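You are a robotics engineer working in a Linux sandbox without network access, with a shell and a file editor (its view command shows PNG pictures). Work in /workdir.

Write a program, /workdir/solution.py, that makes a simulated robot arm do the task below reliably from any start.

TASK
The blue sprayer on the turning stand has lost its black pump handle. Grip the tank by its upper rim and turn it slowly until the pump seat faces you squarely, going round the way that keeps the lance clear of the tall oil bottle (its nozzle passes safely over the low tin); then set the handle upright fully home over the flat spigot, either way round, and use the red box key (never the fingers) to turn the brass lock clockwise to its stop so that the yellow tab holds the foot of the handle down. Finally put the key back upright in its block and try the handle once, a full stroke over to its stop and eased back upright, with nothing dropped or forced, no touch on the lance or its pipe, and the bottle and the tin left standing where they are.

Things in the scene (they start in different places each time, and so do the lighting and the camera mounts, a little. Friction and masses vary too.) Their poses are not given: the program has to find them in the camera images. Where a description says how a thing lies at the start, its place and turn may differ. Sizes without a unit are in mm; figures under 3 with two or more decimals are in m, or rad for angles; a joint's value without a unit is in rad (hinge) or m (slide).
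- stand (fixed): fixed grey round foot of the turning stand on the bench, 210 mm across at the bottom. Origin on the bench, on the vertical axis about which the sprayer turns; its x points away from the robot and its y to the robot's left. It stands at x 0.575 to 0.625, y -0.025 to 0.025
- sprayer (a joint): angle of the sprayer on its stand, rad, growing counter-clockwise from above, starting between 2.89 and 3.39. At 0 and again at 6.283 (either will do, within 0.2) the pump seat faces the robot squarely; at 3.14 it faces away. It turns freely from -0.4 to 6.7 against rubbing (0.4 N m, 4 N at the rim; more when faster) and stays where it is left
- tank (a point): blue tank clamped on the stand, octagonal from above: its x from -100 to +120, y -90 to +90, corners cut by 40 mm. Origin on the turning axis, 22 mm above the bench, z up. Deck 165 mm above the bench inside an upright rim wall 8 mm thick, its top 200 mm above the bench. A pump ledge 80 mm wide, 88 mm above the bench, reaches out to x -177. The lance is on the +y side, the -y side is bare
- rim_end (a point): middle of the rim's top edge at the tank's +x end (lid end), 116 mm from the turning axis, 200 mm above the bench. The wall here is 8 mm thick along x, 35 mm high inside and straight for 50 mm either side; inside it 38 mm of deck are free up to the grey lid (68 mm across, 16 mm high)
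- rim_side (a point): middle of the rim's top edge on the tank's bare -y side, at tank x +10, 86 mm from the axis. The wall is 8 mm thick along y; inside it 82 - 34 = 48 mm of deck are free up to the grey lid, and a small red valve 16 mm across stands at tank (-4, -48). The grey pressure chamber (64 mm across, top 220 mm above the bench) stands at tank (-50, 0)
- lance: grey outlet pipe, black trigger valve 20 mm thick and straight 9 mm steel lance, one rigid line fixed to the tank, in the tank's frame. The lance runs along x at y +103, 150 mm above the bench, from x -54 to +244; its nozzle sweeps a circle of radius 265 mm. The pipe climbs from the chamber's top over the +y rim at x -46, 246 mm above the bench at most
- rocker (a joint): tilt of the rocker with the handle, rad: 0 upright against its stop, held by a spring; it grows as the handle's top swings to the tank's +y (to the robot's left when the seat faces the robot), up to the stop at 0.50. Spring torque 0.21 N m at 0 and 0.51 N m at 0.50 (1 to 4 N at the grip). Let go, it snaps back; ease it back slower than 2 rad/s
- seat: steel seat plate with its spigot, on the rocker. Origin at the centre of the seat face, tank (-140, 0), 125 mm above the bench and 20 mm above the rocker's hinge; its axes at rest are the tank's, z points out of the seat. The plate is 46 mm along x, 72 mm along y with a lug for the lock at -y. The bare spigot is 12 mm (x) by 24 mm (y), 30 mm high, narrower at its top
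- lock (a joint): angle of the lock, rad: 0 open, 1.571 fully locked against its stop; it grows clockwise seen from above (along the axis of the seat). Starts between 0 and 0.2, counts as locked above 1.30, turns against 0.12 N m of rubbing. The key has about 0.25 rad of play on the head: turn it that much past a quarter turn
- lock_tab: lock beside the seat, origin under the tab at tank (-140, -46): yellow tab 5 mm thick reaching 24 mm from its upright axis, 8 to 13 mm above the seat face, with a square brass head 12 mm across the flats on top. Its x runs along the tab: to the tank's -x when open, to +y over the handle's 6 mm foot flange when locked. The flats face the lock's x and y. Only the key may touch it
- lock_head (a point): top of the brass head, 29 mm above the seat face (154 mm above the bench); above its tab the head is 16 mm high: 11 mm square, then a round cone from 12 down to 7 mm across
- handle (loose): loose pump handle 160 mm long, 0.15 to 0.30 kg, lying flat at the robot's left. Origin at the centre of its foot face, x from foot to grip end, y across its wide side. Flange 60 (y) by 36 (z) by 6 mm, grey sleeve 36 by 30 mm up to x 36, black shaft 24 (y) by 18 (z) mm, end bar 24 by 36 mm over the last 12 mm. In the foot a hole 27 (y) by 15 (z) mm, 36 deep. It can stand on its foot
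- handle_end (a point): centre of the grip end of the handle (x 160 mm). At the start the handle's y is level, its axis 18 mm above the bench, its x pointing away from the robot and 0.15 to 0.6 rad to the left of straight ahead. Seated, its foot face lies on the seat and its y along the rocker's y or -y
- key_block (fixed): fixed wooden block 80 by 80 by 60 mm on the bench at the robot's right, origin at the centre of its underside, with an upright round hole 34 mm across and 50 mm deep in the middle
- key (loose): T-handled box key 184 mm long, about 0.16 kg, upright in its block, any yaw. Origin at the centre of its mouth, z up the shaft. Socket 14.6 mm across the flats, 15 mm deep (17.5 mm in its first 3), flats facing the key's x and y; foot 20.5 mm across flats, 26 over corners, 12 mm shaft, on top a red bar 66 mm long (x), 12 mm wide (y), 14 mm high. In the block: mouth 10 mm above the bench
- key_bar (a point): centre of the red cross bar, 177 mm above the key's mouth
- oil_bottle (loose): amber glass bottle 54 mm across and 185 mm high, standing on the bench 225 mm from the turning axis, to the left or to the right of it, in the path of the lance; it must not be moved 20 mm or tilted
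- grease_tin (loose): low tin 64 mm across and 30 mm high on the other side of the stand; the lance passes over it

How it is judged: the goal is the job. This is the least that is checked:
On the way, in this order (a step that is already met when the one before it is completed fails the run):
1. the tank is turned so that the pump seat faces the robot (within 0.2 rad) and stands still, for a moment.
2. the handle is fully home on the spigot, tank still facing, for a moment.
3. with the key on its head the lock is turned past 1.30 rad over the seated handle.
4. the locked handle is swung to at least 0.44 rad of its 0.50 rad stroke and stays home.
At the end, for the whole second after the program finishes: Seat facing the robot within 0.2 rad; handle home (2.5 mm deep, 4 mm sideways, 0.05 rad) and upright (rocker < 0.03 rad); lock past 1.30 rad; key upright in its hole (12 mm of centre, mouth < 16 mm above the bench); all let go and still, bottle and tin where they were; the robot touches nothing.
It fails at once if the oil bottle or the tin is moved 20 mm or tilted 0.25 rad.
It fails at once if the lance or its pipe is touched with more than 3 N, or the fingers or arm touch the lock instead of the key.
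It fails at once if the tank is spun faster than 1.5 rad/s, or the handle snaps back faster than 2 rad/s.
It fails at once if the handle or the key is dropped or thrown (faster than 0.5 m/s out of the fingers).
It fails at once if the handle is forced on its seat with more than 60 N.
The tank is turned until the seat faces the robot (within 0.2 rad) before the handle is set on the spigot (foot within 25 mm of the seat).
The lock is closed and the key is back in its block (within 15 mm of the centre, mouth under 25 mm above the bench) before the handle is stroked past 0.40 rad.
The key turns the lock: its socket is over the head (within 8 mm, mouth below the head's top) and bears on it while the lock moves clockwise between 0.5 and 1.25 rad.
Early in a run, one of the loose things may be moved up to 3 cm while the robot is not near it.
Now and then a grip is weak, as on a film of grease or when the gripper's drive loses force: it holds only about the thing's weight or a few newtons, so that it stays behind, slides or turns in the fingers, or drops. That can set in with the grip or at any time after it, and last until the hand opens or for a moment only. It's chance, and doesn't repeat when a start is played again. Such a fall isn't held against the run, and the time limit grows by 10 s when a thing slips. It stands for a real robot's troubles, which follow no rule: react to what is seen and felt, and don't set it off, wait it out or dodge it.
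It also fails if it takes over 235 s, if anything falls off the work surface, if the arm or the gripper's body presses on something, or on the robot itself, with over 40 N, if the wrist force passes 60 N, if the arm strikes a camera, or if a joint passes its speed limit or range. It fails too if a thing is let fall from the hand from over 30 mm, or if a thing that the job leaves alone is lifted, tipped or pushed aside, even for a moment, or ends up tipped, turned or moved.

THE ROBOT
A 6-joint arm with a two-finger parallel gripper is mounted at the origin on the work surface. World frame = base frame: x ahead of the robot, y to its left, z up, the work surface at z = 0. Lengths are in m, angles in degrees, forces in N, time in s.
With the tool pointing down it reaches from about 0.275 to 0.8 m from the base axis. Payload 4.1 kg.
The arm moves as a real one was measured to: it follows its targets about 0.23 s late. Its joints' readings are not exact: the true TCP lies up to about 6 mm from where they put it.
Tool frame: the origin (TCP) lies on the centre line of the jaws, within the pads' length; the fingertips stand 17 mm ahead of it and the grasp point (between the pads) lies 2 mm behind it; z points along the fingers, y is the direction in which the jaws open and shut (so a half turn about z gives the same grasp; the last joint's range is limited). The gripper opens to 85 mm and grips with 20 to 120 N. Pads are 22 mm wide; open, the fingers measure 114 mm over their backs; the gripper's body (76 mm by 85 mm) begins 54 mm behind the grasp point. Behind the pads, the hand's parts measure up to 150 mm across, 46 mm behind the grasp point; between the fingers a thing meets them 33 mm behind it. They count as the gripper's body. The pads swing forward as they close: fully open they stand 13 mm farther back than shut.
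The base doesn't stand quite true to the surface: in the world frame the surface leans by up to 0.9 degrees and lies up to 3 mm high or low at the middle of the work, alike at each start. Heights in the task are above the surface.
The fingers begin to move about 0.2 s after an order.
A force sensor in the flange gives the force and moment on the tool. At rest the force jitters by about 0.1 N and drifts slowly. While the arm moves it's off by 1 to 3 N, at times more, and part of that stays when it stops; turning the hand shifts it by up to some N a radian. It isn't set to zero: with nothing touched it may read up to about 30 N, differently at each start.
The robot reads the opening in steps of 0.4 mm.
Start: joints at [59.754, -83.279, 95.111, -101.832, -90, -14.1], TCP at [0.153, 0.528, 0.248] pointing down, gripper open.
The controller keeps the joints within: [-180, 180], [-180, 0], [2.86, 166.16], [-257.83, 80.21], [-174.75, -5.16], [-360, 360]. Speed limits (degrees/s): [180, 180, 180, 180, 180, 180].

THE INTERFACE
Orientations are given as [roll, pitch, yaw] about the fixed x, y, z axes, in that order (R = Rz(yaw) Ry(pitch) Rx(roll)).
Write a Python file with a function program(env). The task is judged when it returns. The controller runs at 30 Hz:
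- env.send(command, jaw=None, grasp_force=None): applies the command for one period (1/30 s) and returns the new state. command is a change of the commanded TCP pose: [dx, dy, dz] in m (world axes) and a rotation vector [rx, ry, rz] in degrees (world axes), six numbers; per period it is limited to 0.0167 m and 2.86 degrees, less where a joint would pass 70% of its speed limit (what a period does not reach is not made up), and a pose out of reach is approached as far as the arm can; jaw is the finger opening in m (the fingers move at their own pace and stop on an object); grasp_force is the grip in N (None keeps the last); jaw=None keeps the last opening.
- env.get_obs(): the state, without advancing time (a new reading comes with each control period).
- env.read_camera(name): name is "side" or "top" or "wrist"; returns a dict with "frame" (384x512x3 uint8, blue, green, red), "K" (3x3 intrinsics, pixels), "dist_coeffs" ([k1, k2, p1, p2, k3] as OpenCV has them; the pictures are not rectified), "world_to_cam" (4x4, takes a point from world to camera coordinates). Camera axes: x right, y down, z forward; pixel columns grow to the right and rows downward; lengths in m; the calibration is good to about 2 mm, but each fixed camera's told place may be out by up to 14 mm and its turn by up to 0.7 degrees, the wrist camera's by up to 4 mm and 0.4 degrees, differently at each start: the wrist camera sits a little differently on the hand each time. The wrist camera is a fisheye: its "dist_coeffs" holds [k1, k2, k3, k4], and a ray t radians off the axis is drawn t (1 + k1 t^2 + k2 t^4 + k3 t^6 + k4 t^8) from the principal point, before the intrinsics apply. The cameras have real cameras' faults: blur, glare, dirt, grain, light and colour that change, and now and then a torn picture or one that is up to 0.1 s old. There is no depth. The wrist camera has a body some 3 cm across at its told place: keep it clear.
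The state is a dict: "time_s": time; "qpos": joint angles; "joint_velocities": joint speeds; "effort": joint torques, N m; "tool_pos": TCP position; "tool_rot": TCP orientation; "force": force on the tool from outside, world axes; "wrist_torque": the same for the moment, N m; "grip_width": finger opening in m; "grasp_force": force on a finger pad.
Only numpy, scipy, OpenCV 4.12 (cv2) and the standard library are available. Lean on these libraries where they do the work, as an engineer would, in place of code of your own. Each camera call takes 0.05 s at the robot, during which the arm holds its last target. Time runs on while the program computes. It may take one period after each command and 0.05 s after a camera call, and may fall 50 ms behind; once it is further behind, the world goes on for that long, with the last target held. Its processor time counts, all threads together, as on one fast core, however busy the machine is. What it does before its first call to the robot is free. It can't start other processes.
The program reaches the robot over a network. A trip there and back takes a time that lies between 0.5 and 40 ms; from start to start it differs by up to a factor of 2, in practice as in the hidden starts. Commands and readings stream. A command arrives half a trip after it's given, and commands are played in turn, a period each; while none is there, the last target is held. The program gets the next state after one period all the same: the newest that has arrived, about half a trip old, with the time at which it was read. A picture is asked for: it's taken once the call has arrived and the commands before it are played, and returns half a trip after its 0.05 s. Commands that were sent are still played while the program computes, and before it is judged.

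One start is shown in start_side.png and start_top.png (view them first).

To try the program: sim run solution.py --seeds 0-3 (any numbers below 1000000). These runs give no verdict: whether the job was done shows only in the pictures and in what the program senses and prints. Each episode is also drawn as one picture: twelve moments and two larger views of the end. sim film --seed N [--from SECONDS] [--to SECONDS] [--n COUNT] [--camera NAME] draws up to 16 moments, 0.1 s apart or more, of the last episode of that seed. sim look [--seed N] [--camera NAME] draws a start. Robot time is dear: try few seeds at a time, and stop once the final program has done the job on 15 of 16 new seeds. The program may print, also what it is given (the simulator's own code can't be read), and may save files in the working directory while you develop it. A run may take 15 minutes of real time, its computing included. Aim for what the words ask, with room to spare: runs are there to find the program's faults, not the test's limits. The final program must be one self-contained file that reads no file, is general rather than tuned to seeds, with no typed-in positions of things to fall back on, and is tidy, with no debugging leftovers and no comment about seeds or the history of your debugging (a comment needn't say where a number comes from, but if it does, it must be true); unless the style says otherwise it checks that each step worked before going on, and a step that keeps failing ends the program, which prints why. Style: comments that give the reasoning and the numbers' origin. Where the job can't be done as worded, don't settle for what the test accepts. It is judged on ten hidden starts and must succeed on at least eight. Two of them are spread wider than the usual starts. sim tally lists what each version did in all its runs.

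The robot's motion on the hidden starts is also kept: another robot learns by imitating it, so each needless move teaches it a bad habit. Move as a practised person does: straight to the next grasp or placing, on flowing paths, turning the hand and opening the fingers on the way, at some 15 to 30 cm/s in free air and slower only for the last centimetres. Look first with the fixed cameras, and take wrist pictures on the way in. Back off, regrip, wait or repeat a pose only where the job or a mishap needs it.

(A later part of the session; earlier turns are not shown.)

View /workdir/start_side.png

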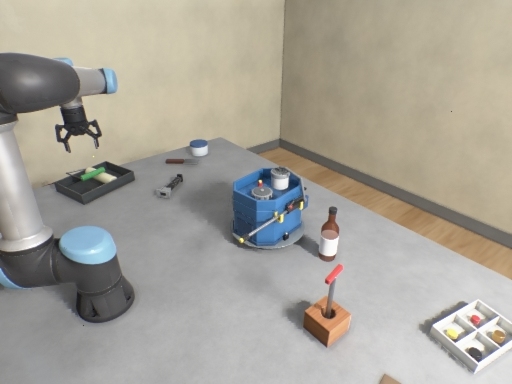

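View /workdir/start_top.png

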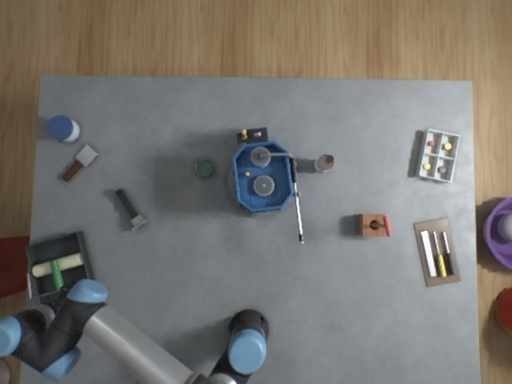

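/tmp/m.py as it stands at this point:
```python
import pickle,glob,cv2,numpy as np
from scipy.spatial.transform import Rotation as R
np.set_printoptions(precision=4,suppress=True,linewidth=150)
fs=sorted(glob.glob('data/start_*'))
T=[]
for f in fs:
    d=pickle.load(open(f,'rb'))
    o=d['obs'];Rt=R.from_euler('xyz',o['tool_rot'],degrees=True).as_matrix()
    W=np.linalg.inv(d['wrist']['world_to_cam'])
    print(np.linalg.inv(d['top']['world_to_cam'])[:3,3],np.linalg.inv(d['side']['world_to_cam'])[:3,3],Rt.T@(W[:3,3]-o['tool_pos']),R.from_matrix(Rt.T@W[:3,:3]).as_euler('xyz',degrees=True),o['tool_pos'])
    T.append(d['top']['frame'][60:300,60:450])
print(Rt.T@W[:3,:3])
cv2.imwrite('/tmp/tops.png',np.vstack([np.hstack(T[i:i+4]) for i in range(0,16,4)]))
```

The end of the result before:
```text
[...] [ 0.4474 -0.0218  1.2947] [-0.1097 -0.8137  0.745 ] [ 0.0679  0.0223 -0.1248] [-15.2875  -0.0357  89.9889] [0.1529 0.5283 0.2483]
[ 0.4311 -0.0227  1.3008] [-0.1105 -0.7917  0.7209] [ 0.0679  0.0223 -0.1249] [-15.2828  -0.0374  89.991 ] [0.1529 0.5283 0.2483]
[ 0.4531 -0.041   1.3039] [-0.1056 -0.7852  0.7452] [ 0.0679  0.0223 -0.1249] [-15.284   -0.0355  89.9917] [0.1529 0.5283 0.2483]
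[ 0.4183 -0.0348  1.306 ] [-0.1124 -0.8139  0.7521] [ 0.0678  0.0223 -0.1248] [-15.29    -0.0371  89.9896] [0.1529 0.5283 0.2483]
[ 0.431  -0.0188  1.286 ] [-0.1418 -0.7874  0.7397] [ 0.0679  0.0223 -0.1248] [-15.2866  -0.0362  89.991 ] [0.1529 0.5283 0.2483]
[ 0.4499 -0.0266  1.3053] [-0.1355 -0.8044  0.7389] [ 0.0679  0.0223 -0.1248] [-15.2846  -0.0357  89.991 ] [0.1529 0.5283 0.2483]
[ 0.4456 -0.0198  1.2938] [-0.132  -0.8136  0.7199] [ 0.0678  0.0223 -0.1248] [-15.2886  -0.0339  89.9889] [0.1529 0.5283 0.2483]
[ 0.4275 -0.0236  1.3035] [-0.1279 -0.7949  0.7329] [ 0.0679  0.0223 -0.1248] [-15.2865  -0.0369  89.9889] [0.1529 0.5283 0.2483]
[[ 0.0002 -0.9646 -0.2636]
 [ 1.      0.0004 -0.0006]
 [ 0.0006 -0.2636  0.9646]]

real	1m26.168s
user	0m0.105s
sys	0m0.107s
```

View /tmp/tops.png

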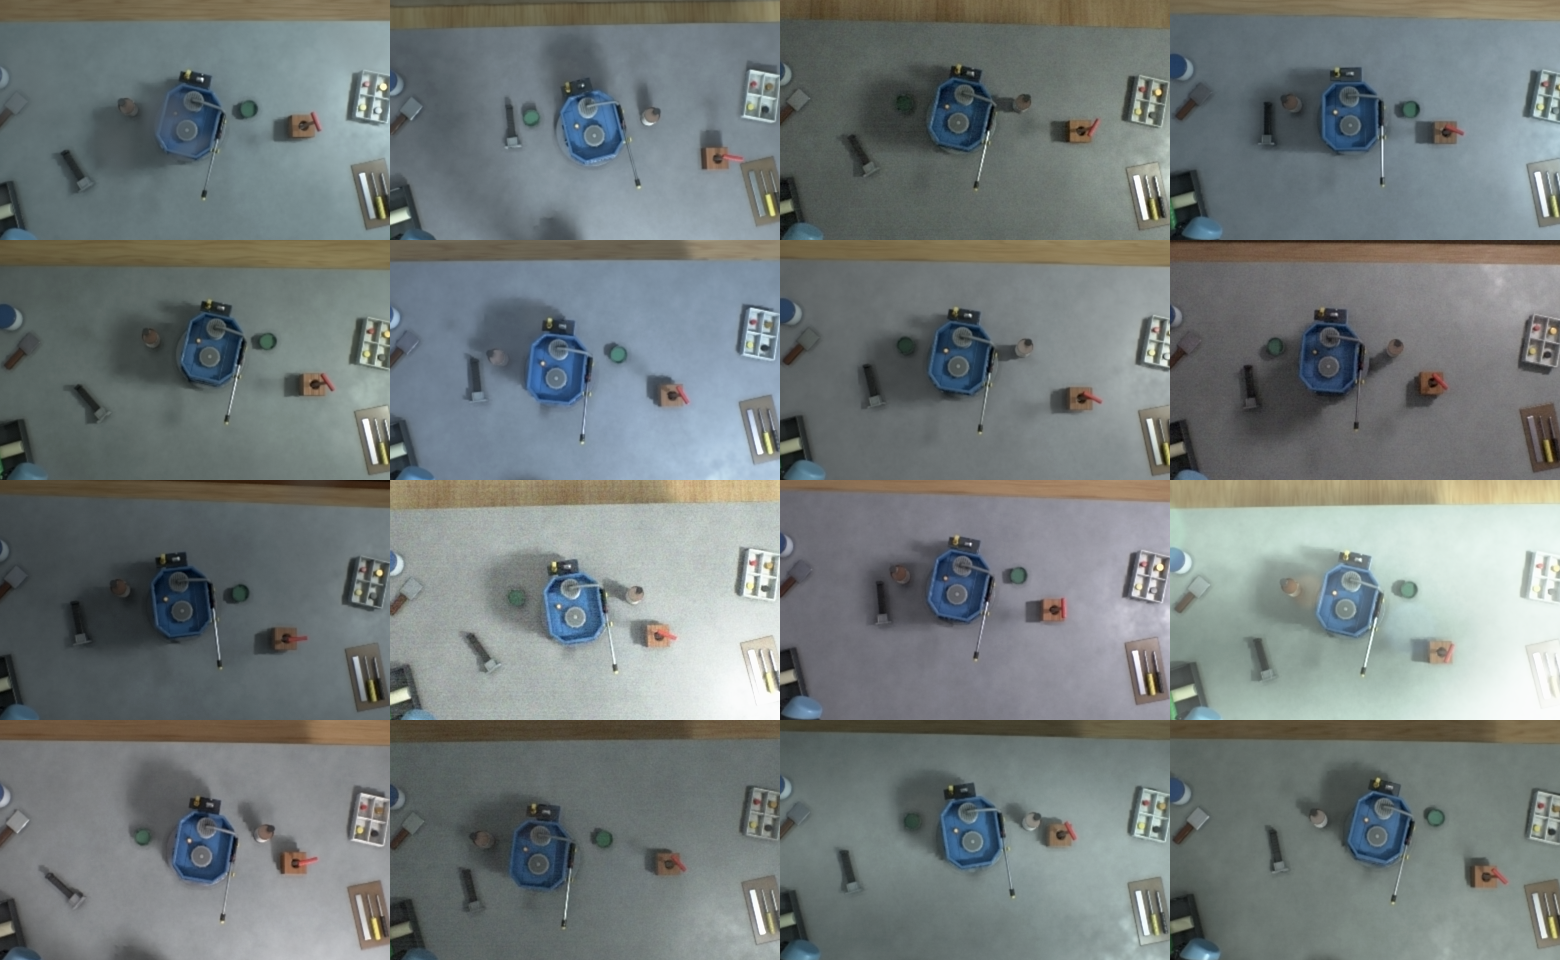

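```bash
cd /workdir; cat > /tmp/fk.py <<'E'
import numpy as np
from scipy.spatial.transform import Rotation as R
np.set_printoptions(precision=4,suppress=True)
def fk(q,d,a):
    al=[np.pi/2,0,0,np.pi/2,-np.pi/2,0]
    T=np.diag([-1.,-1,1,1]);o=[]
    for t,dd,aa,l in zip(np.radians(q),d,a,al):
        c,s,cl,sl=np.cos(t),np.sin(t),np.cos(l),np.sin(l)
        T=T@np.array([[c,-s*cl,s*sl,aa*c],[s,c*cl,-c*sl,aa*s],[0,sl,cl,dd],[0,0,0,1]]);o.append(T)
    return o
q=[59.75285172,-83.28010307,95.11282746,-101.83155975,-90.00021046,-14.10301235]
for d,a in [([.1625,0,0,.1333,.0997,.0996],[0,-.425,-.3922,0,0,0]),([.163,0,0,.134,.1,.1],[0,-.425,-.392,0,0,0])]:
    o=fk(q,d,a)
    for T in o:print(T[:3,3])
    print(o[-1][:3,:3],R.from_matrix(o[-1][:3,:3]).as_euler('xyz',degrees=True))
E
python3 /tmp/fk.py; cat > /tmp/m.py <<'E'
import pickle,glob,cv2,numpy as np
fs=sorted(glob.glob('data/start_*'))
D=[pickle.load(open(f,'rb')) for f in fs]
T=[d['wrist']['frame'][180:330,90:390] for d in D]
cv2.imwrite('/tmp/a.png',cv2.resize(np.vstack([np.hstack(T[i:i+3]) for i in range(0,15,3)]),None,fx=1.7,fy=1.7,interpolation=cv2.INTER_CUBIC))
T=[d['side']['frame'][130:370,130:430] for d in D]
cv2.imwrite('/tmp/b.png',cv2.resize(np.vstack([np.hstack(T[i:i+4]) for i in range(0,16,4)]),None,fx=1.3,fy=1.3,interpolation=cv2.INTER_CUBIC))
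E
python3 /tmp/m.py
```

View /tmp/a.png

View /tmp/b.png

```text
[0.     0.     0.1625]
[0.0251 0.043  0.5846]
[0.2184 0.3746 0.5042]
[0.1033 0.4417 0.5042]
[0.1535 0.5278 0.5042]
[0.1535 0.5278 0.4046]
[[ 0.9606 -0.2781 -0.    ]
 [-0.2781 -0.9606 -0.    ]
 [-0.      0.     -1.    ]] [179.9988   0.0001 -16.1441]
[0.    0.    0.163]
[0.0251 0.043  0.5851]
[0.2183 0.3744 0.5047]
[0.1026 0.4419 0.5047]
[0.1529 0.5283 0.5047]
[0.1529 0.5283 0.4047]
[[ 0.9606 -0.2781 -0.    ]
 [-0.2781 -0.9606 -0.    ]
 [-0.      0.     -1.    ]] [179.9988   0.0001 -16.1441]
```

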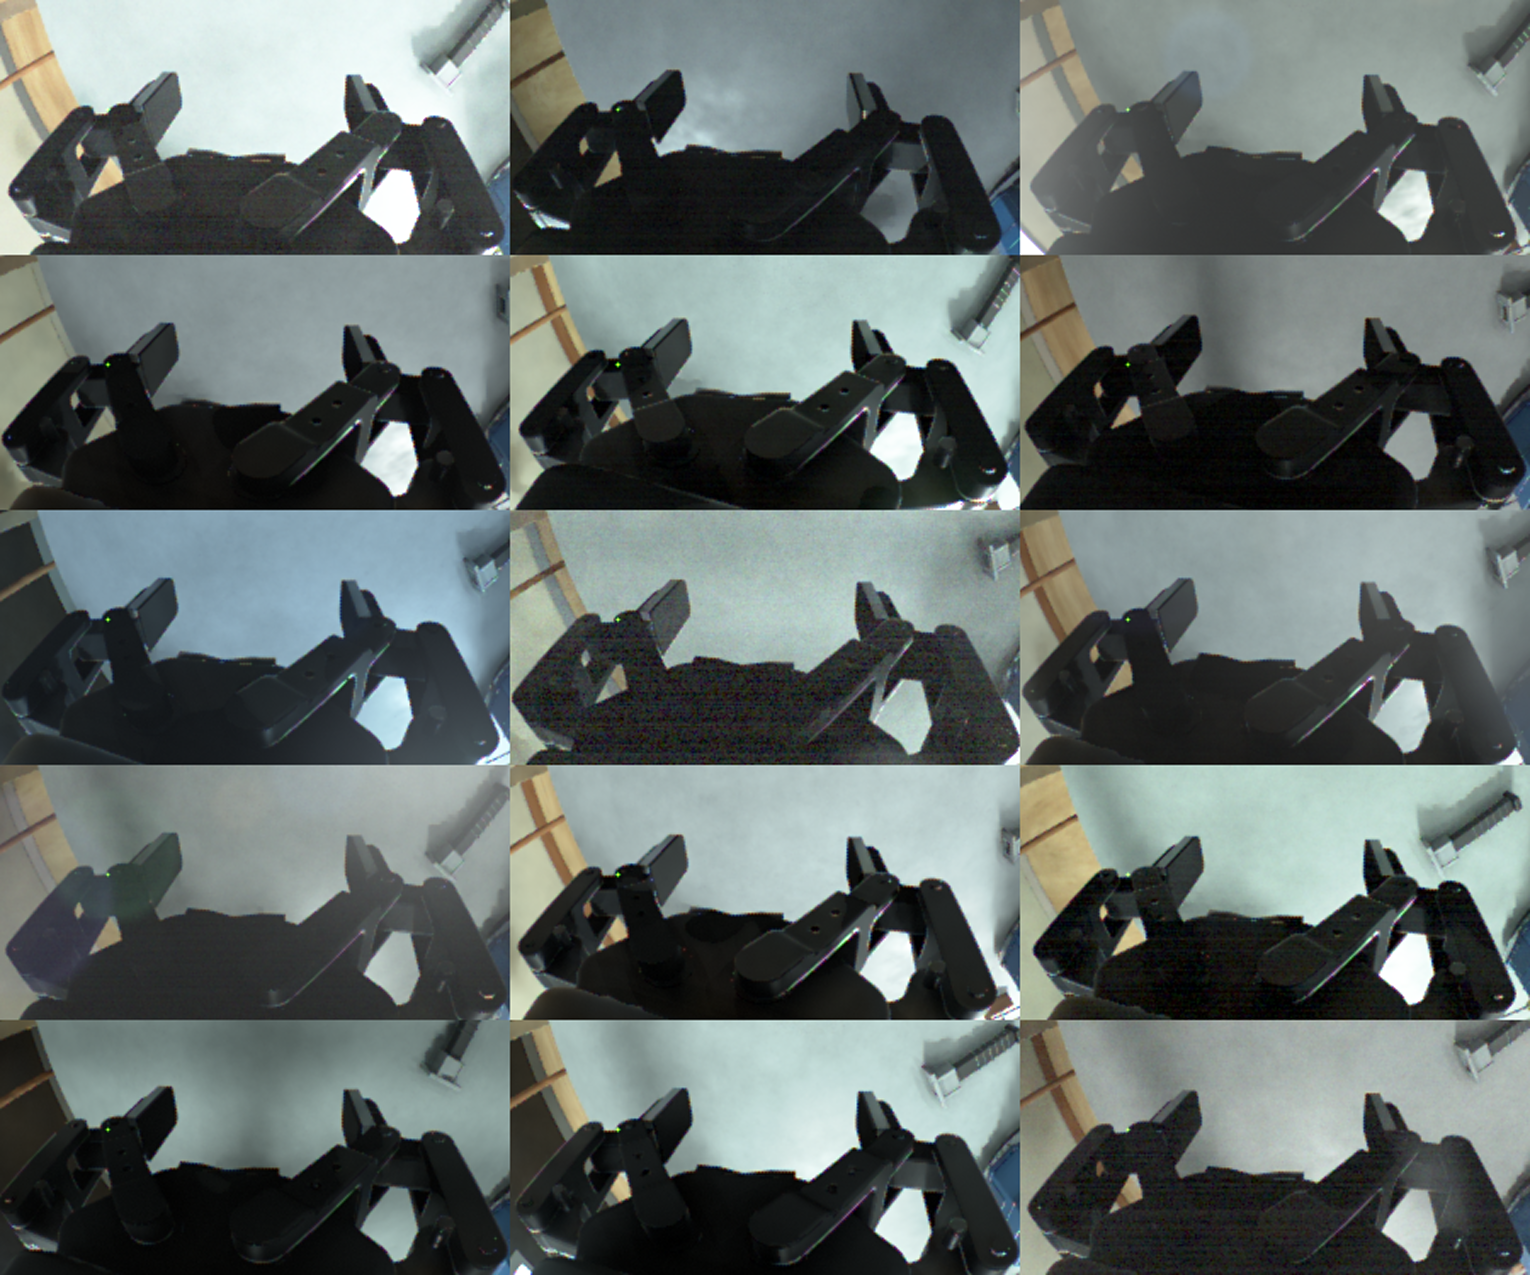

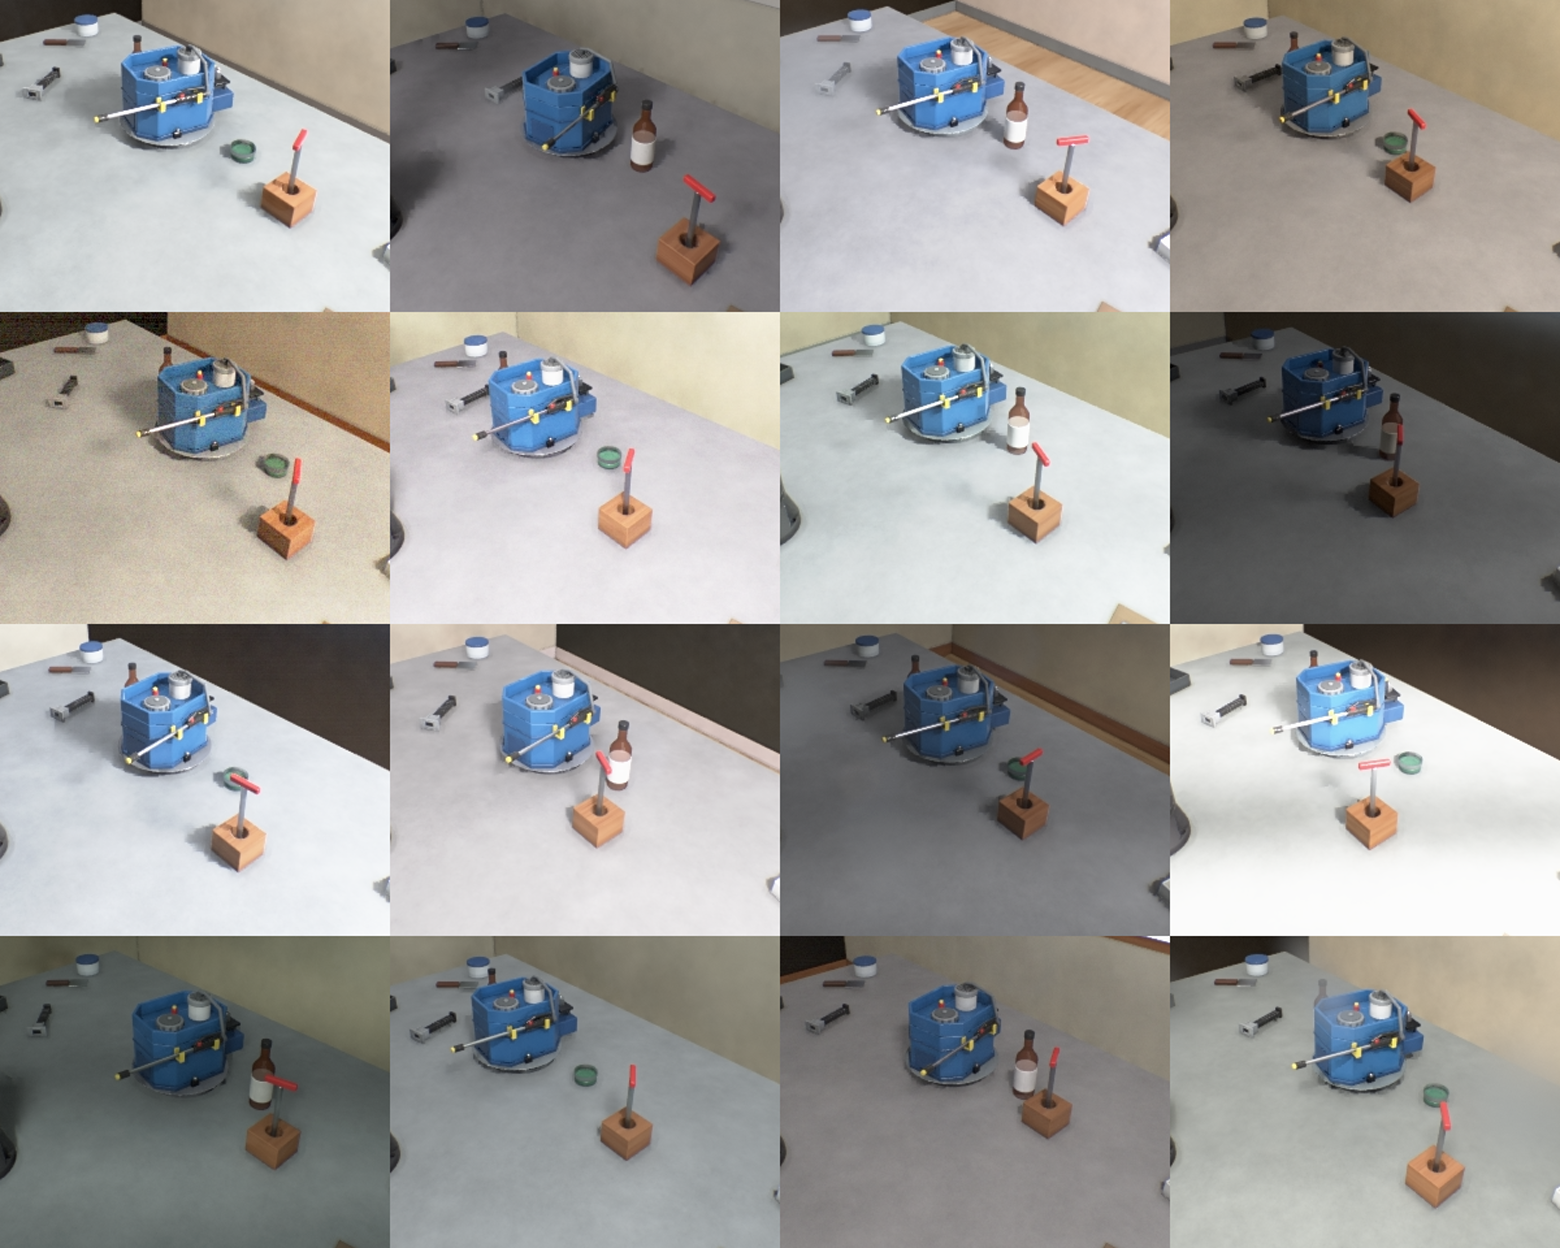

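```bash
cd /workdir; mkdir -p parts; cat > parts/a_base.py <<'E'
import itertools

import cv2
import numpy as np
from scipy.spatial.transform import Rotation

cv2.setNumThreads(1)
DT = 1 / 30
DEG = np.pi / 180


class Failure(Exception):
    """A step that cannot be completed; the text says why."""


# ---------------------------------------------------------------- geometry
def frame(pos=(0, 0, 0), yaw=0.0, pitch=0.0, roll=0.0):
    """4x4 pose with R = Rz(yaw) Ry(pitch) Rx(roll)."""
    T = np.eye(4)
    T[:3, :3] = Rotation.from_euler("xyz", [roll, pitch, yaw]).as_matrix()
    T[:3, 3] = pos
    return T


def twist(v):
    """4x4 pose from a shift v[:3] and a rotation vector v[3:]."""
    T = np.eye(4)
    T[:3, :3] = cv2.Rodrigues(np.asarray(v[3:6], float))[0]
    T[:3, 3] = v[:3]
    return T


def apply(T, points):
    return np.asarray(points, float) @ T[:3, :3].T + T[:3, 3]


def wrap(angle, period=2 * np.pi):
    return (angle + period / 2) % period - period / 2


def heading(T):
    return np.arctan2(T[1, 0], T[0, 0])


inv, norm = np.linalg.inv, np.linalg.norm
E
cat > /tmp/co.py <<'E'
exec(open('/workdir/parts/a_base.py').read())
import pickle,glob,time
class View:
    def __init__(s,c,fish=False):
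        s.img=c['frame'];s.K=c['K'];s.d=np.asarray(c['dist_coeffs'],float);s.T=c['world_to_cam'];s.fish=fish
    def project(s,P):
        c=apply(s.T,P);k=s.d
        if s.fish:
            r=np.hypot(c[...,0],c[...,1])+1e-12;t=np.arctan2(r,c[...,2]);t2=t*t
            g=t*(1+t2*(k[0]+t2*(k[1]+t2*(k[2]+t2*k[3]))))/r
            x,y=c[...,0]*g,c[...,1]*g
        else:
            a,b=c[...,0]/c[...,2],c[...,1]/c[...,2];r=a*a+b*b
            g=1+r*(k[0]+r*(k[1]+r*k[4]))
            x=a*g+2*k[2]*a*b+k[3]*(r+2*a*a);y=b*g+k[2]*(r+2*b*b)+2*k[3]*a*b
        return np.stack([s.K[0,0]*x+s.K[0,2],s.K[1,1]*y+s.K[1,2]],-1)
    def plan(s,x0,x1,y0,y1,z,step):
        X,Y=np.meshgrid(np.arange(x0,x1,step),np.arange(y0,y1,step))
        uv=s.project(np.stack([X,Y,X*0+z],-1)).astype(np.float32)
        return cv2.remap(s.img,uv,None,cv2.INTER_LINEAR,borderMode=cv2.BORDER_REPLICATE)
if __name__=='__main__':
  D=[pickle.load(open(f,'rb')) for f in sorted(glob.glob('data/start_*'))]
  out=[]
  for d in D:
    v=View(d['top']);p=v.plan(.25,.8,-.65,.65,0.03,.004)
    L=np.log(p.astype(np.float32)+8);L-=np.median(L.reshape(-1,3),0)
    L=cv2.GaussianBlur(L,(0,0),1)
    f=np.dstack([L[...,0]-L[...,2],L[...,1]-(L[...,0]+L[...,2])/2,L[...,2]-L[...,1]])
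    out.append(np.vstack([np.rot90(p)[:,:],np.rot90(np.clip(f*[200,600,250],0,255).astype(np.uint8))]) if 0 else np.vstack([np.rot90(p[::-1].copy()[::-1],1)[:,::-1],np.rot90(np.clip(f*[200,600,250],0,255).astype(np.uint8),1)[:,::-1]]))
  cv2.imwrite('/tmp/a.png',np.vstack([np.hstack(out[i:i+4]) for i in range(0,16,4)]))
E
python3 /tmp/co.py
```

View /tmp/a.png

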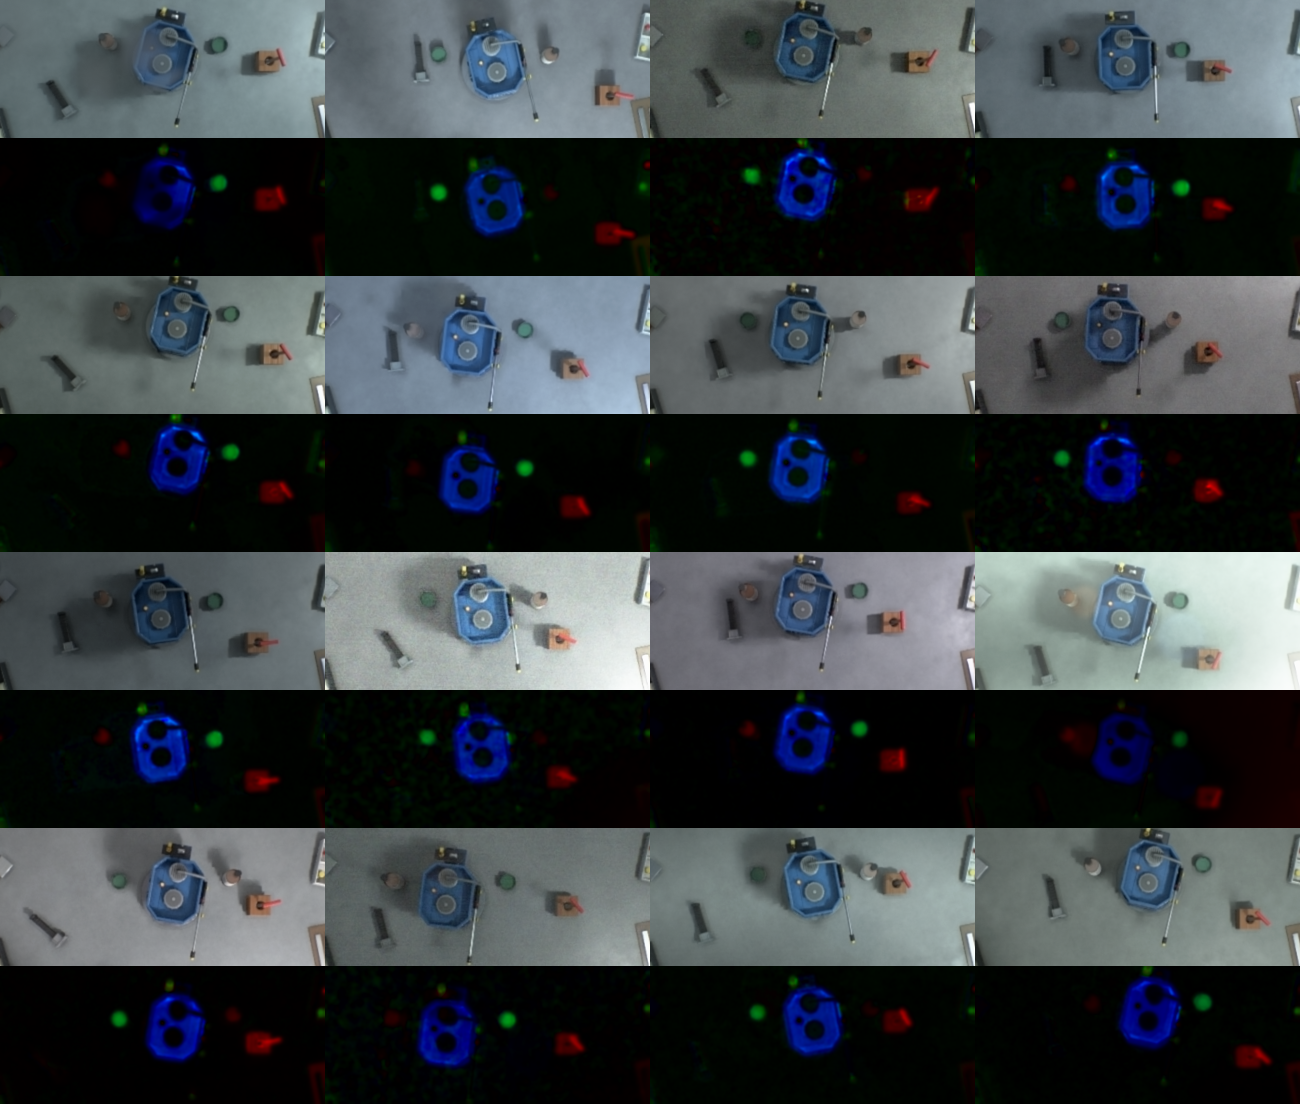

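```bash
cd /workdir; cat > parts/b_view.py <<'E'


# ---------------------------------------------------------------- pictures
class View:
    """One picture with its camera model."""

    def __init__(self, shot, fisheye=False, hand=None):
        self.image = shot["frame"]
        self.K = np.asarray(shot["K"], float)
        self.k = np.asarray(shot["dist_coeffs"], float)
        self.T = np.asarray(shot["world_to_cam"], float)
        self.fisheye = fisheye
        self.hand = hand  # tool pose at the time of a wrist picture
        # Smoothing by about a pixel removes grain and the camera's sharpening halo.
        self.smooth = cv2.GaussianBlur(self.image.astype(np.float32), (0, 0), 0.7)

    @property
    def eye(self):
        return -self.T[:3, :3].T @ self.T[:3, 3]

    def project(self, points):
        """World points (any shape x 3) to pixels. Written out because OpenCV's projectPoints
        also builds a Jacobian, which is too slow for whole grids of points."""
        c, k = apply(self.T, points), self.k
        x, y, z = c[..., 0], c[..., 1], c[..., 2]
        if self.fisheye:
            r = np.hypot(x, y) + 1e-12
            t = np.arctan2(r, z)
            s = t * t
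            g = t * (1 + s * (k[0] + s * (k[1] + s * (k[2] + s * k[3])))) / r
            u, v = x * g, y * g
        else:
            x, y = x / z, y / z
            s = x * x + y * y
            g = 1 + s * (k[0] + s * (k[1] + s * k[4]))
            u = x * g + 2 * k[2] * x * y + k[3] * (s + 2 * x * x)
            v = y * g + k[2] * (s + 2 * y * y) + 2 * k[3] * x * y
        return np.stack([self.K[0, 0] * u + self.K[0, 2], self.K[1, 1] * v + self.K[1, 2]], -1)

    def sample(self, pixels):
        """Colours at a 2-D array of pixel positions."""
        return cv2.remap(self.smooth, pixels.astype(np.float32), None, cv2.INTER_LINEAR,
                         borderMode=cv2.BORDER_REPLICATE)


class Plan:
    """A picture redrawn to scale on the level plane at height z (columns = x, rows = y)."""

    def __init__(self, view, xs, ys, z, step):
        self.origin, self.step = np.array([xs[0], ys[0]]), step
        self.x, self.y = np.meshgrid(np.arange(*xs, step), np.arange(*ys, step))
        colour = view.sample(view.project(np.dstack([self.x, self.y, np.full_like(self.x, z)])))
        # Log ratios to the median, which is the grey bench, cancel exposure and colour cast.
        self.log = np.log(colour + 8)
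        self.log -= np.median(self.log[::3, ::3].reshape(-1, 3), axis=0)
        b, g, r = cv2.split(self.log)
        self.blue, self.green, self.red = b - r, g - (b + r) / 2, r - g
        self.grey = (b + g + r) / 3

    def stencil(self, outline, yaw, margin):
        """The outline turned by yaw, in sixteenths of a cell, and an empty kernel to draw it on."""
        cells = apply(frame(yaw=yaw), np.c_[outline, np.zeros(len(outline))])[:, :2] / self.step
        half = int(np.abs(cells).max() + margin / self.step + 2)
        return np.round((cells + half) * 16).astype(np.int32), np.zeros((2 * half + 1,) * 2, np.uint8)

    def peak(self, scores, yaws, where):
        """Best (x, y, yaw, score) of a stack of score maps."""
        scores = np.array(scores)
        if where is not None:
            scores = np.where(where, scores, -np.inf)
        a, row, col = np.unravel_index(np.argmax(scores), scores.shape)
        return self.x[row, col], self.y[row, col], yaws[a], scores[a, row, col]

    def blob(self, feature, outline, yaws=(0.0,), margin=0.012, where=None):
        """Where the feature is highest inside the outline compared with a margin around it."""
        scores = []
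        for yaw in yaws:
            corners, kernel = self.stencil(outline, yaw, margin)
            inside = cv2.fillPoly(kernel.copy(), [corners], 255, cv2.LINE_AA, 4) / 255
            width = max(2, round(2 * margin / self.step))
            ring = cv2.polylines(kernel, [corners], True, 255, width, cv2.LINE_AA, 4) / 255 * (1 - inside)
            scores.append(cv2.filter2D(feature, -1, inside / inside.sum() - ring / ring.sum()))
        return self.peak(scores, yaws, where)

    def contour(self, outline, yaws, where=None):
        """Where brightness edges best follow a right-angled outline, whichever side is darker."""
        gx = cv2.Sobel(self.grey, cv2.CV_32F, 1, 0, scale=1 / 8)
        gy = cv2.Sobel(self.grey, cv2.CV_32F, 0, 1, scale=1 / 8)
        sides = np.abs(np.roll(outline, -1, 0) - outline)
        scores = []
        for yaw in yaws:
            c, s = np.cos(yaw), np.sin(yaw)
            # Positive on edges along the outline's x, negative on those along its y. The root
            # keeps one strong edge from outvoting a complete outline of weak ones.
            along = np.abs(c * gy - s * gx) - np.abs(c * gx + s * gy)
            along = np.sign(along) * np.sqrt(np.abs(along))
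            corners, empty = self.stencil(outline, yaw, 0)
            kernel = np.zeros(empty.shape)
            for a, b, side in zip(corners, np.roll(corners, -1, 0), sides):
                line = cv2.line(empty.copy(), a, b, 255, 1, cv2.LINE_AA, 4)
                kernel += line * (1.0 if side[0] > side[1] else -1.0)
            scores.append(cv2.filter2D(along.astype(np.float32), -1, kernel / np.abs(kernel).sum()))
        return self.peak(scores, yaws, where)


def rectangle(x0, x1, y0, y1):
    return np.array([(x0, y0), (x1, y0), (x1, y1), (x0, y1)], float)


def circle(radius, x=0.0, y=0.0, n=16):
    a = np.arange(n) * 2 * np.pi / n
    return np.c_[x + radius * np.cos(a), y + radius * np.sin(a)]


def octagon(inset=0.0):
    """The tank from above, in mm: x -100..120, y +-90, corners cut by 40."""
    x0, x1, y = -100 + inset, 120 - inset, 90 - inset
    c = 40 - inset * (2 - np.sqrt(2))
    return np.array([(x1, c - y), (x1, y - c), (x1 - c, y), (x0 + c, y),
                     (x0, y - c), (x0, c - y), (x0 + c, -y), (x1 - c, -y)])
E
cat > /tmp/co.py <<'E'
for f in ['a_base','b_view']: exec(open(f'/workdir/parts/{f}.py').read())
import pickle,glob,time
def survey(v):
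    p=Plan(v,(.38,.82),(-.22,.22),.2,.004)
    tk=p.blob(p.blue,octagon()/1e3,np.pi+np.arange(-.45,.46,.05))
    p=Plan(v,(.25,.9),(-.65,.4),.03,.005)
    r=np.hypot(p.x-tk[0],p.y-tk[1])
    tin=p.blob(p.green,circle(.03),where=(r>.16)&(r<.3)&(abs(p.y-tk[1])>.12))
    p=Plan(v,(.2,.8),(-.65,-.12),.055,.004)
    blk=p.blob(p.red,rectangle(-.04,.04,-.04,.04))
    p=Plan(v,(blk[0]-.08,blk[0]+.08),(blk[1]-.08,blk[1]+.08),.19,.002)
    bar=p.blob(p.red,rectangle(-.033,.033,-.006,.006),np.arange(0,np.pi,.1),.008,np.hypot(p.x-blk[0],p.y-blk[1])<.015)
    side=-np.sign(tin[1]-tk[1])
    p=Plan(v,(.35,.9),(-.4,.4),.11,.004);r=np.hypot(p.x-tk[0],p.y-tk[1])
    bot=p.blob(p.red,circle(.027),where=(abs(r-.225)<.04)&(side*(p.y-tk[1])>.12)&(np.hypot(p.x-blk[0],p.y-blk[1])>.08))
    p=Plan(v,(.2,.8),(.1,.65),.027,.003)
    h=np.array([(0,30),(6,30),(6,18),(36,18),(36,12),(160,12)],float);h=(np.r_[h,h[::-1]*[1,-1]]-[80,0])/1e3
    hd=p.contour(h,np.arange(-.1,.86,.06),np.hypot(p.x-tk[0],p.y-tk[1])>.2)
    return dict(tank=tk,tin=tin,block=blk,bar=bar,bottle=bot,handle=hd)
if __name__=='__main__':
  np.set_printoptions(precision=3,suppress=True,linewidth=200)
  D=[pickle.load(open(f,'rb')) for f in sorted(glob.glob('data/start_*'))]
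  for d in D:
    t=time.time();s=survey(View(d['top']));print(*[np.array(v) for v in s.values()],round(time.time()-t,2))
E
python3 /tmp/co.py
```

```text
[ 0.576 -0.024  2.892  0.205] [ 0.62  -0.225  0.     0.135] [ 0.556 -0.442  0.     0.164] [ 0.552 -0.428  0.7    0.09 ] [0.622 0.2   0.    0.094] [0.407 0.409 0.56  0.231] 1.07
[ 0.544 -0.028  3.392  0.331] [0.58  0.195 0.    0.155] [ 0.42  -0.478  0.     0.167] [ 0.418 -0.482  1.4    0.206] [ 0.57  -0.24   0.     0.079] [0.59  0.274 0.14  0.243] 0.96
[0.596 0.024 2.942 0.339] [0.65  0.24  0.    0.132] [ 0.552 -0.45   0.     0.167] [ 0.556 -0.436  2.     0.057] [ 0.638 -0.196  0.     0.086] [0.455 0.394 0.56  0.237] 0.98
[0.564 0.044 3.192 0.322] [ 0.6   -0.175  0.     0.164] [ 0.516 -0.306  0.     0.208] [ 0.516 -0.302  1.2    0.239] [0.606 0.252 0.    0.12 ] [0.536 0.361 0.02  0.257] 0.98
[ 0.604 -0.068  2.892  0.33 ] [ 0.645 -0.275  0.     0.142] [ 0.488 -0.466  0.     0.177] [ 0.48  -0.454  1.     0.067] [0.646 0.148 0.    0.124] [0.422 0.385 0.74  0.264] 0.95
[0.532 0.06  3.092 0.333] [ 0.585 -0.15   0.     0.154] [ 0.428 -0.354  0.     0.19 ] [ 0.428 -0.34   0.5    0.229] [0.574 0.272 0.    0.067] [0.5   0.373 0.08  0.218] 0.96
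[0.568 0.036 2.892 0.347] [0.62  0.255 0.    0.137] [ 0.444 -0.386  0.     0.189] [ 0.444 -0.382  1.2    0.232] [ 0.61  -0.176  0.     0.056] [0.47  0.376 0.32  0.215] 0.97
[0.572 0.076 3.142 0.33 ] [0.62  0.3   0.    0.134] [ 0.492 -0.278  0.     0.25 ] [ 0.492 -0.278  1.     0.257] [ 0.614 -0.14   0.     0.088] [0.473 0.391 0.14  0.236] 0.97
[0.56  0.    3.142 0.372] [ 0.605 -0.21   0.     0.15 ] [ 0.436 -0.374  0.     0.211] [ 0.438 -0.374  1.7    0.219] [0.602 0.22  0.    0.139] [0.482 0.388 0.2   0.211] 0.97
[0.556 0.012 3.142 0.339] [0.61  0.24  0.    0.119] [ 0.452 -0.286  0.     0.195] [ 0.45  -0.284  1.2    0.185] [ 0.598 -0.2    0.     0.062] [0.413 0.37  0.62  0.232] 0.97
[0.592 0.02  2.892 0.334] [ 0.645 -0.19   0.     0.142] [ 0.52  -0.326  0.     0.23 ] [ 0.516 -0.318  0.     0.247] [0.63  0.236 0.    0.127] [0.533 0.322 0.08  0.256] 0.97
[0.556 0.044 2.842 0.202] [ 0.605 -0.17   0.     0.075] [ 0.372 -0.286  0.     0.151] [ 0.372 -0.282  2.7    0.134] [0.606 0.256 0.    0.088] [0.347 0.379 0.26  0.186] 0.97
[ 0.548 -0.052  2.892  0.383] [0.59  0.17  0.    0.135] [ 0.492 -0.378  0.     0.212] [ 0.49  -0.384  1.8    0.212] [ 0.594 -0.268  0.     0.109] [0.422 0.49  0.8   0.24 ] 0.98
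[0.528 0.128 3.092 0.212] [ 0.585 -0.08   0.     0.152] [ 0.488 -0.322  0.     0.184] [ 0.486 -0.316  0.7    0.22 ] [0.582 0.356 0.    0.096] [0.398 0.418 0.26  0.207] 0.96
[ 0.572 -0.008  3.142  0.334] [0.615 0.215 0.    0.112] [ 0.58  -0.342  0.     0.177] [ 0.576 -0.328  0.5    0.253] [ 0.614 -0.216  0.     0.057] [0.422 0.448 0.26  0.215] 0.97
[ 0.604 -0.048  2.842  0.292] [ 0.655 -0.265  0.     0.116] [ 0.436 -0.478  0.     0.166] [ 0.424 -0.47   1.3    0.063] [0.634 0.164 0.    0.065] [0.521 0.334 0.2   0.221] 0.97
```

```bash
cd /workdir; cat > /tmp/t.py <<'E'
exec(open('/tmp/co.py').read().split("if __name__")[0])
D=[pickle.load(open(f,'rb')) for f in sorted(glob.glob('data/start_*'))]
out=[]
for i in [13,7,4,5]:
    d=D[i];s=survey(View(d['top']));row=[]
    for n in ['top','side']:
        v=View(d[n]);im=cv2.resize(v.image,None,fx=1.5,fy=1.5)
        P=apply(frame((*s['tank'][:2],0),s['tank'][2]),np.c_[octagon()/1e3,np.full(8,.2)])
        cv2.polylines(im,[(v.project(P)*1.5+.25).round().astype(np.int32)],True,(0,255,255))
        cv2.polylines(im,[(v.project(np.c_[circle(.075),np.zeros(16)])*1.5+.25).round().astype(np.int32)],True,(0,255,255))
        row.append(im[60:520])
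    out.append(np.hstack(row))
cv2.imwrite('/tmp/a.png',np.vstack(out[:3]))
import cProfile;cProfile.run("survey(View(d['top']))",sort='tottime')
E
python3 /tmp/t.py | head -20
```

View /tmp/a.png

```text
         5878 function calls in 1.034 seconds

   Ordered by: internal time

   ncalls  tottime  percall  cumtime  percall filename:lineno(function)
       70    0.868    0.012    0.868    0.012 {filter2D}
        1    0.029    0.029    0.368    0.368 <string>:85(contour)
       70    0.014    0.000    0.021    0.000 <string>:17(frame)
       76    0.013    0.000    0.013    0.000 <string>:33(apply)
        6    0.011    0.002    0.022    0.004 <string>:21(project)
        5    0.009    0.002    0.607    0.121 <string>:74(blob)
       70    0.006    0.000    0.046    0.001 <string>:60(stencil)
        6    0.006    0.001    0.009    0.002 <string>:66(peak)
       73    0.006    0.000    0.008    0.000 _index_tricks_impl.py:344(__getitem__)
        1    0.005    0.005    1.024    1.024 <string>:3(survey)
        6    0.005    0.001    0.005    0.001 {remap}
        6    0.005    0.001    0.043    0.007 <string>:49(__init__)
        1    0.005    0.005    0.005    0.005 {GaussianBlur}
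       93    0.004    0.000    0.004    0.000 {method 'astype' of 'numpy.ndarray' objects}
        6    0.004    0.001    0.004    0.001 shape_base.py:380(stack)
Exception ignored on flushing sys.stdout:
BrokenPipeError: [Errno 32] Broken pipe
```

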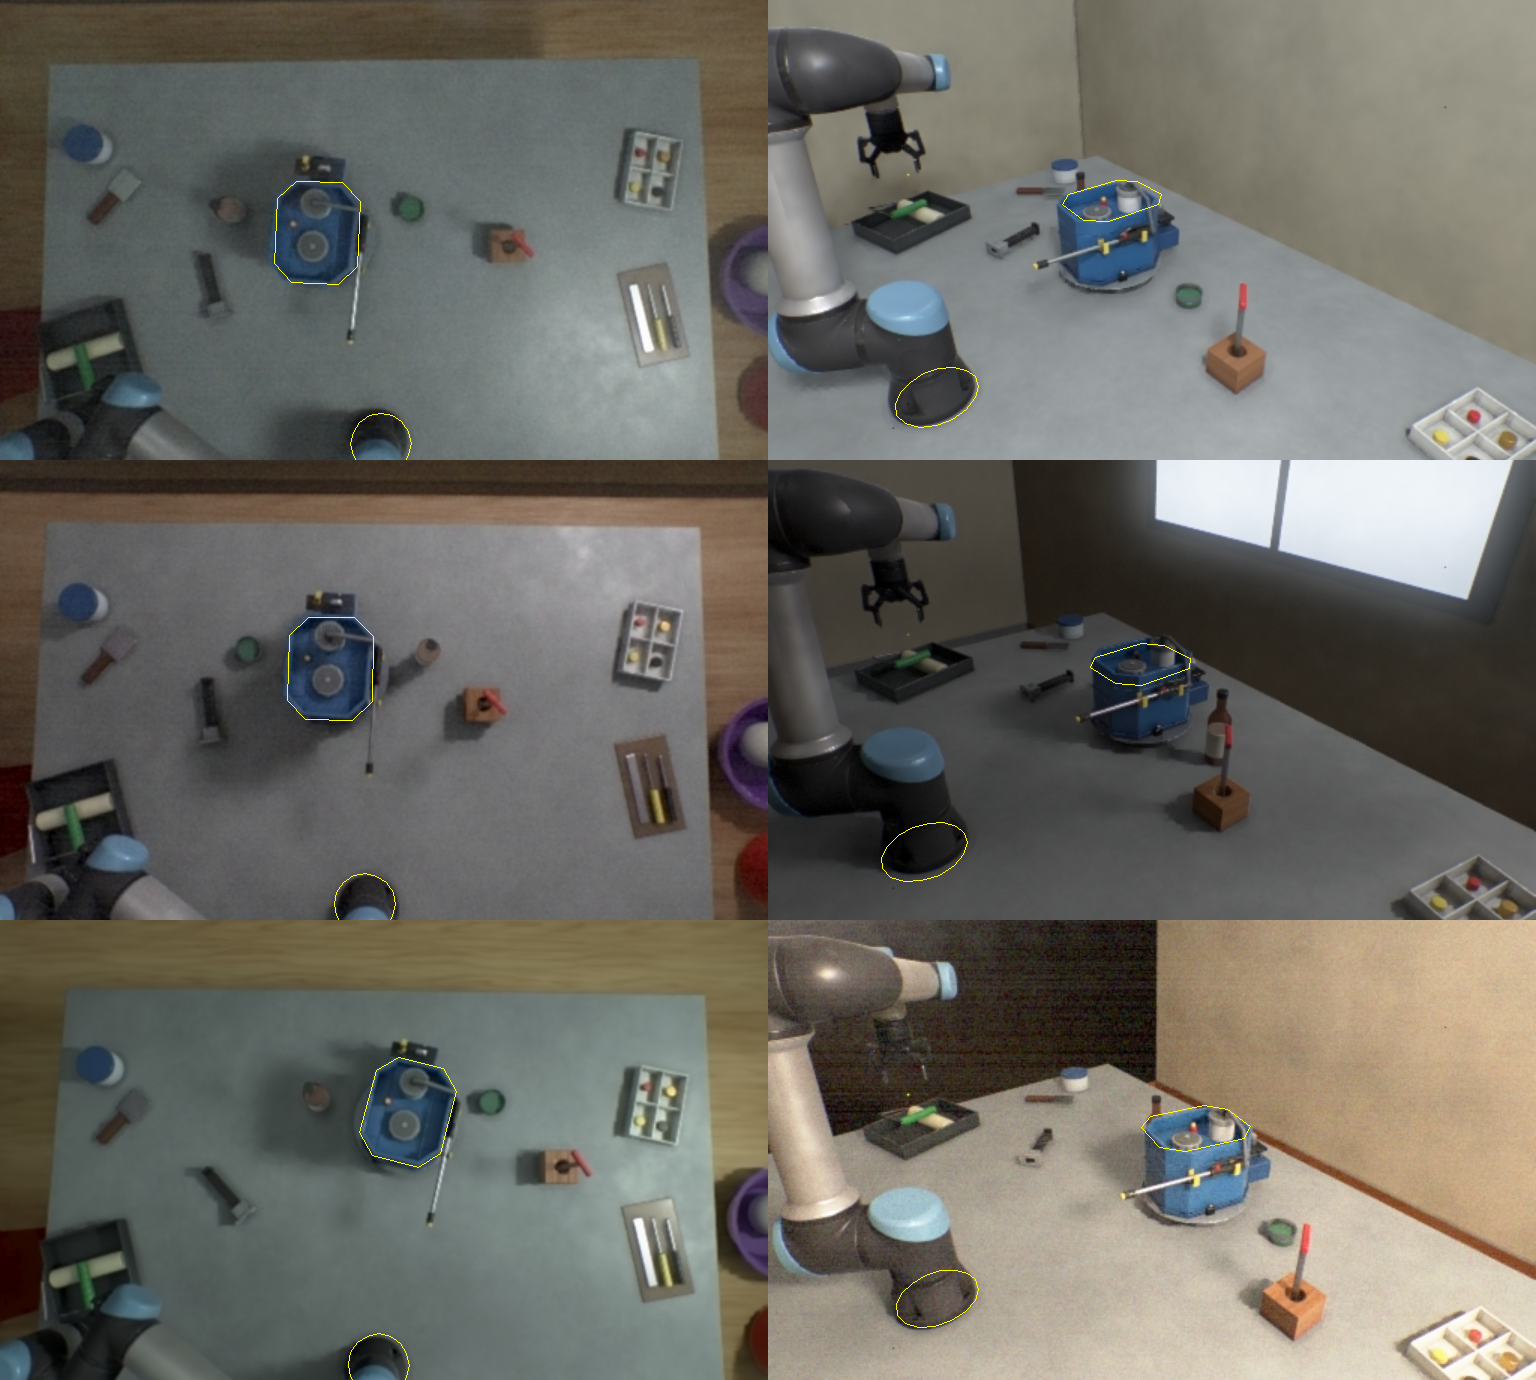

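```bash
cd /workdir; cat > parts/log.py <<'E'


import pickle as _pk, time as _tm, traceback as _tb, os as _os
LOG = {'steps': [], 'shots': [], 'notes': []}
class _Spy:
    def __init__(s, env): s.e = env
    def get_obs(s): return s.e.get_obs()
    def send(s, c, jaw=None, grasp_force=None):
        o = s.e.send(c, jaw=jaw, grasp_force=grasp_force)
        LOG['steps'].append((np.array(c), jaw, o)); return o
    def read_camera(s, n):
        c = s.e.read_camera(n); LOG['shots'].append((n, c, s.e.get_obs())); return c
_program = program
def program(env):
    try: _program(_Spy(env))
    except Exception: print(_tb.format_exc())
    finally:
        name = 'data/run_%d.pkl' % (_tm.time() * 1000 % 1e9)
        _pk.dump(LOG, open(name, 'wb')); print('LOG', name)
E
cat > /tmp/ex1.py <<'E'
class Arm:
    def __init__(s,env):
        s.env=env;s.obs=env.get_obs();r=np.radians(s.obs['tool_rot'])
        s.pose=np.array([*s.obs['tool_pos'],r[2],r[1],wrap(r[0]-np.pi)])
    def T(s,p): return frame(p[:3],p[3],p[4],p[5]+np.pi)
    def step(s,p,jaw=None,f=None):
        d=cv2.Rodrigues(s.T(p)[:3,:3]@s.T(s.pose)[:3,:3].T)[0].ravel()
        s.obs=s.env.send([*(p[:3]-s.pose[:3]),*np.degrees(d)],jaw=jaw,grasp_force=f);s.pose=np.array(p,float)
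    def go(s,p,jaw=None,wait=20):
        p=np.array(p,float);a=s.pose.copy();T=max(norm(p[:3]-a[:3])/.25,norm(p[3:]-a[3:])/1.2,.2)*1.6
        n=int(T*30)+1
        for i in range(1,n+1):
            u=i/n;s.step(a+(p-a)*(u*u*(3-2*u)),jaw)
        for i in range(wait): s.step(p)
    def snap(s): s.env.read_camera('wrist')
def program(env):
    a=Arm(env);a.snap();env.read_camera('side');s=survey(View(env.read_camera('top')));print(s)
    x,y,t,_=s['tank'];e=np.array([x+.116*np.cos(t),y+.116*np.sin(t)])
    a.go([.3,.3,.3,np.pi/2,0,0],wait=0)
    a.go([*e,.28,t-np.pi/2,0,0],.035);a.snap()
    a.go([*e,.24,t-np.pi/2,0,0]);a.snap()
    a.go([*e,.30,np.pi,0,0]);a.snap()
    x,y,t,_=s['handle']
    for back in (.16,.07):
        a.go([x+back*.5*np.cos(t),y+back*.5*np.sin(t),.03+back*.87,np.pi+t,-.52,0] if back<.1 else [x,y,.25,np.pi+t,-.52,0],.05);a.snap()
    a.go([x,y,.3,np.pi+t,0,0],wait=0)
    x,y,t,_=s['bar']
    a.go([.45,0,.33,np.pi,0,0],wait=0)
    a.go([x,y,.26,np.pi+wrap(t,np.pi),0,0],.04);a.snap()
    a.go([x,y,.225,np.pi+wrap(t,np.pi),0,0],.04);a.snap()
E
(cat parts/a_base.py parts/b_view.py; sed -n '/^def survey/,/return dict/p' /tmp/co.py; cat /tmp/ex1.py parts/log.py) > ex.py; time sim run ex.py --seeds 0-1
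```

```text
seed 0: ran (24.37 s, 0.23 s of it while the program computed)
  peaks (forces smoothed over 0.04 s; joint_speed as a share of its limit): {'wrist_N': 0.8, 'joint_speed': 0.35}
  printed:
    {'tank': (np.float64(0.5760000000000002), np.float64(-0.023999999999999827), np.float64(2.891592653589793), np.float32(0.20448616)), 'tin': (np.float64(0.6200000000000003), np.float64(-0.22499999999999964), 0.0, np.float32(0.13447793)), 'block': (np.float64(0.5560000000000003), np.float64(-0.44199999999999984), 0.0, np.float32(0.16424806)), 'bar': (np.float64(0.5520000000000003), np.float64(-0.4279999999999997), np.float64(0.7000000000000001), np.float32(0.0901534)), 'bottle': (np.float64(0.6220000000000002), np.float64(0.2000000000000005), 0.0, np.float32(0.093296856)), 'handle': (np.float64(0.4070000000000002), np.float64(0.40900000000000025), np.float64(0.5599999999999999), np.float32(0.232987))}
    LOG data/run_215593908.pkl
seed 1: ran (23.4 s, 0.25 s of it while the program computed)
  peaks (forces smoothed over 0.04 s; joint_speed as a share of its limit): {'wrist_N': 0.8, 'joint_speed': 0.35}
  printed:
    {'tank': (np.float64(0.5440000000000002), np.float64(-0.02799999999999983), np.float64(3.391592653589793), np.float32(0.33136103)), 'tin': (np.float64(0.5800000000000003), np.float64(0.19500000000000073), 0.0, np.float32(0.1546043)), 'block': (np.float64(0.4200000000000002), np.float64(-0.47799999999999987), 0.0, np.float32(0.16664284)), 'bar': (np.float64(0.41800000000000026), np.float64(-0.48199999999999976), np.float64(1.4000000000000001), np.float32(0.2067968)), 'bottle': (np.float64(0.5700000000000002), np.float64(-0.23999999999999988), 0.0, np.float32(0.079295695)), 'handle': (np.float64(0.5900000000000003), np.float64(0.27400000000000013), np.float64(0.13999999999999999), np.float32(0.24358508))}
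    LOG data/run_215592367.pkl
seed 0 drawn, picture: /workdir/pics/film_19_0.png
seed 1 drawn, picture: /workdir/pics/film_19_1.png
2 run

real	1m23.542s
user	0m0.080s
sys	0m0.032s
```

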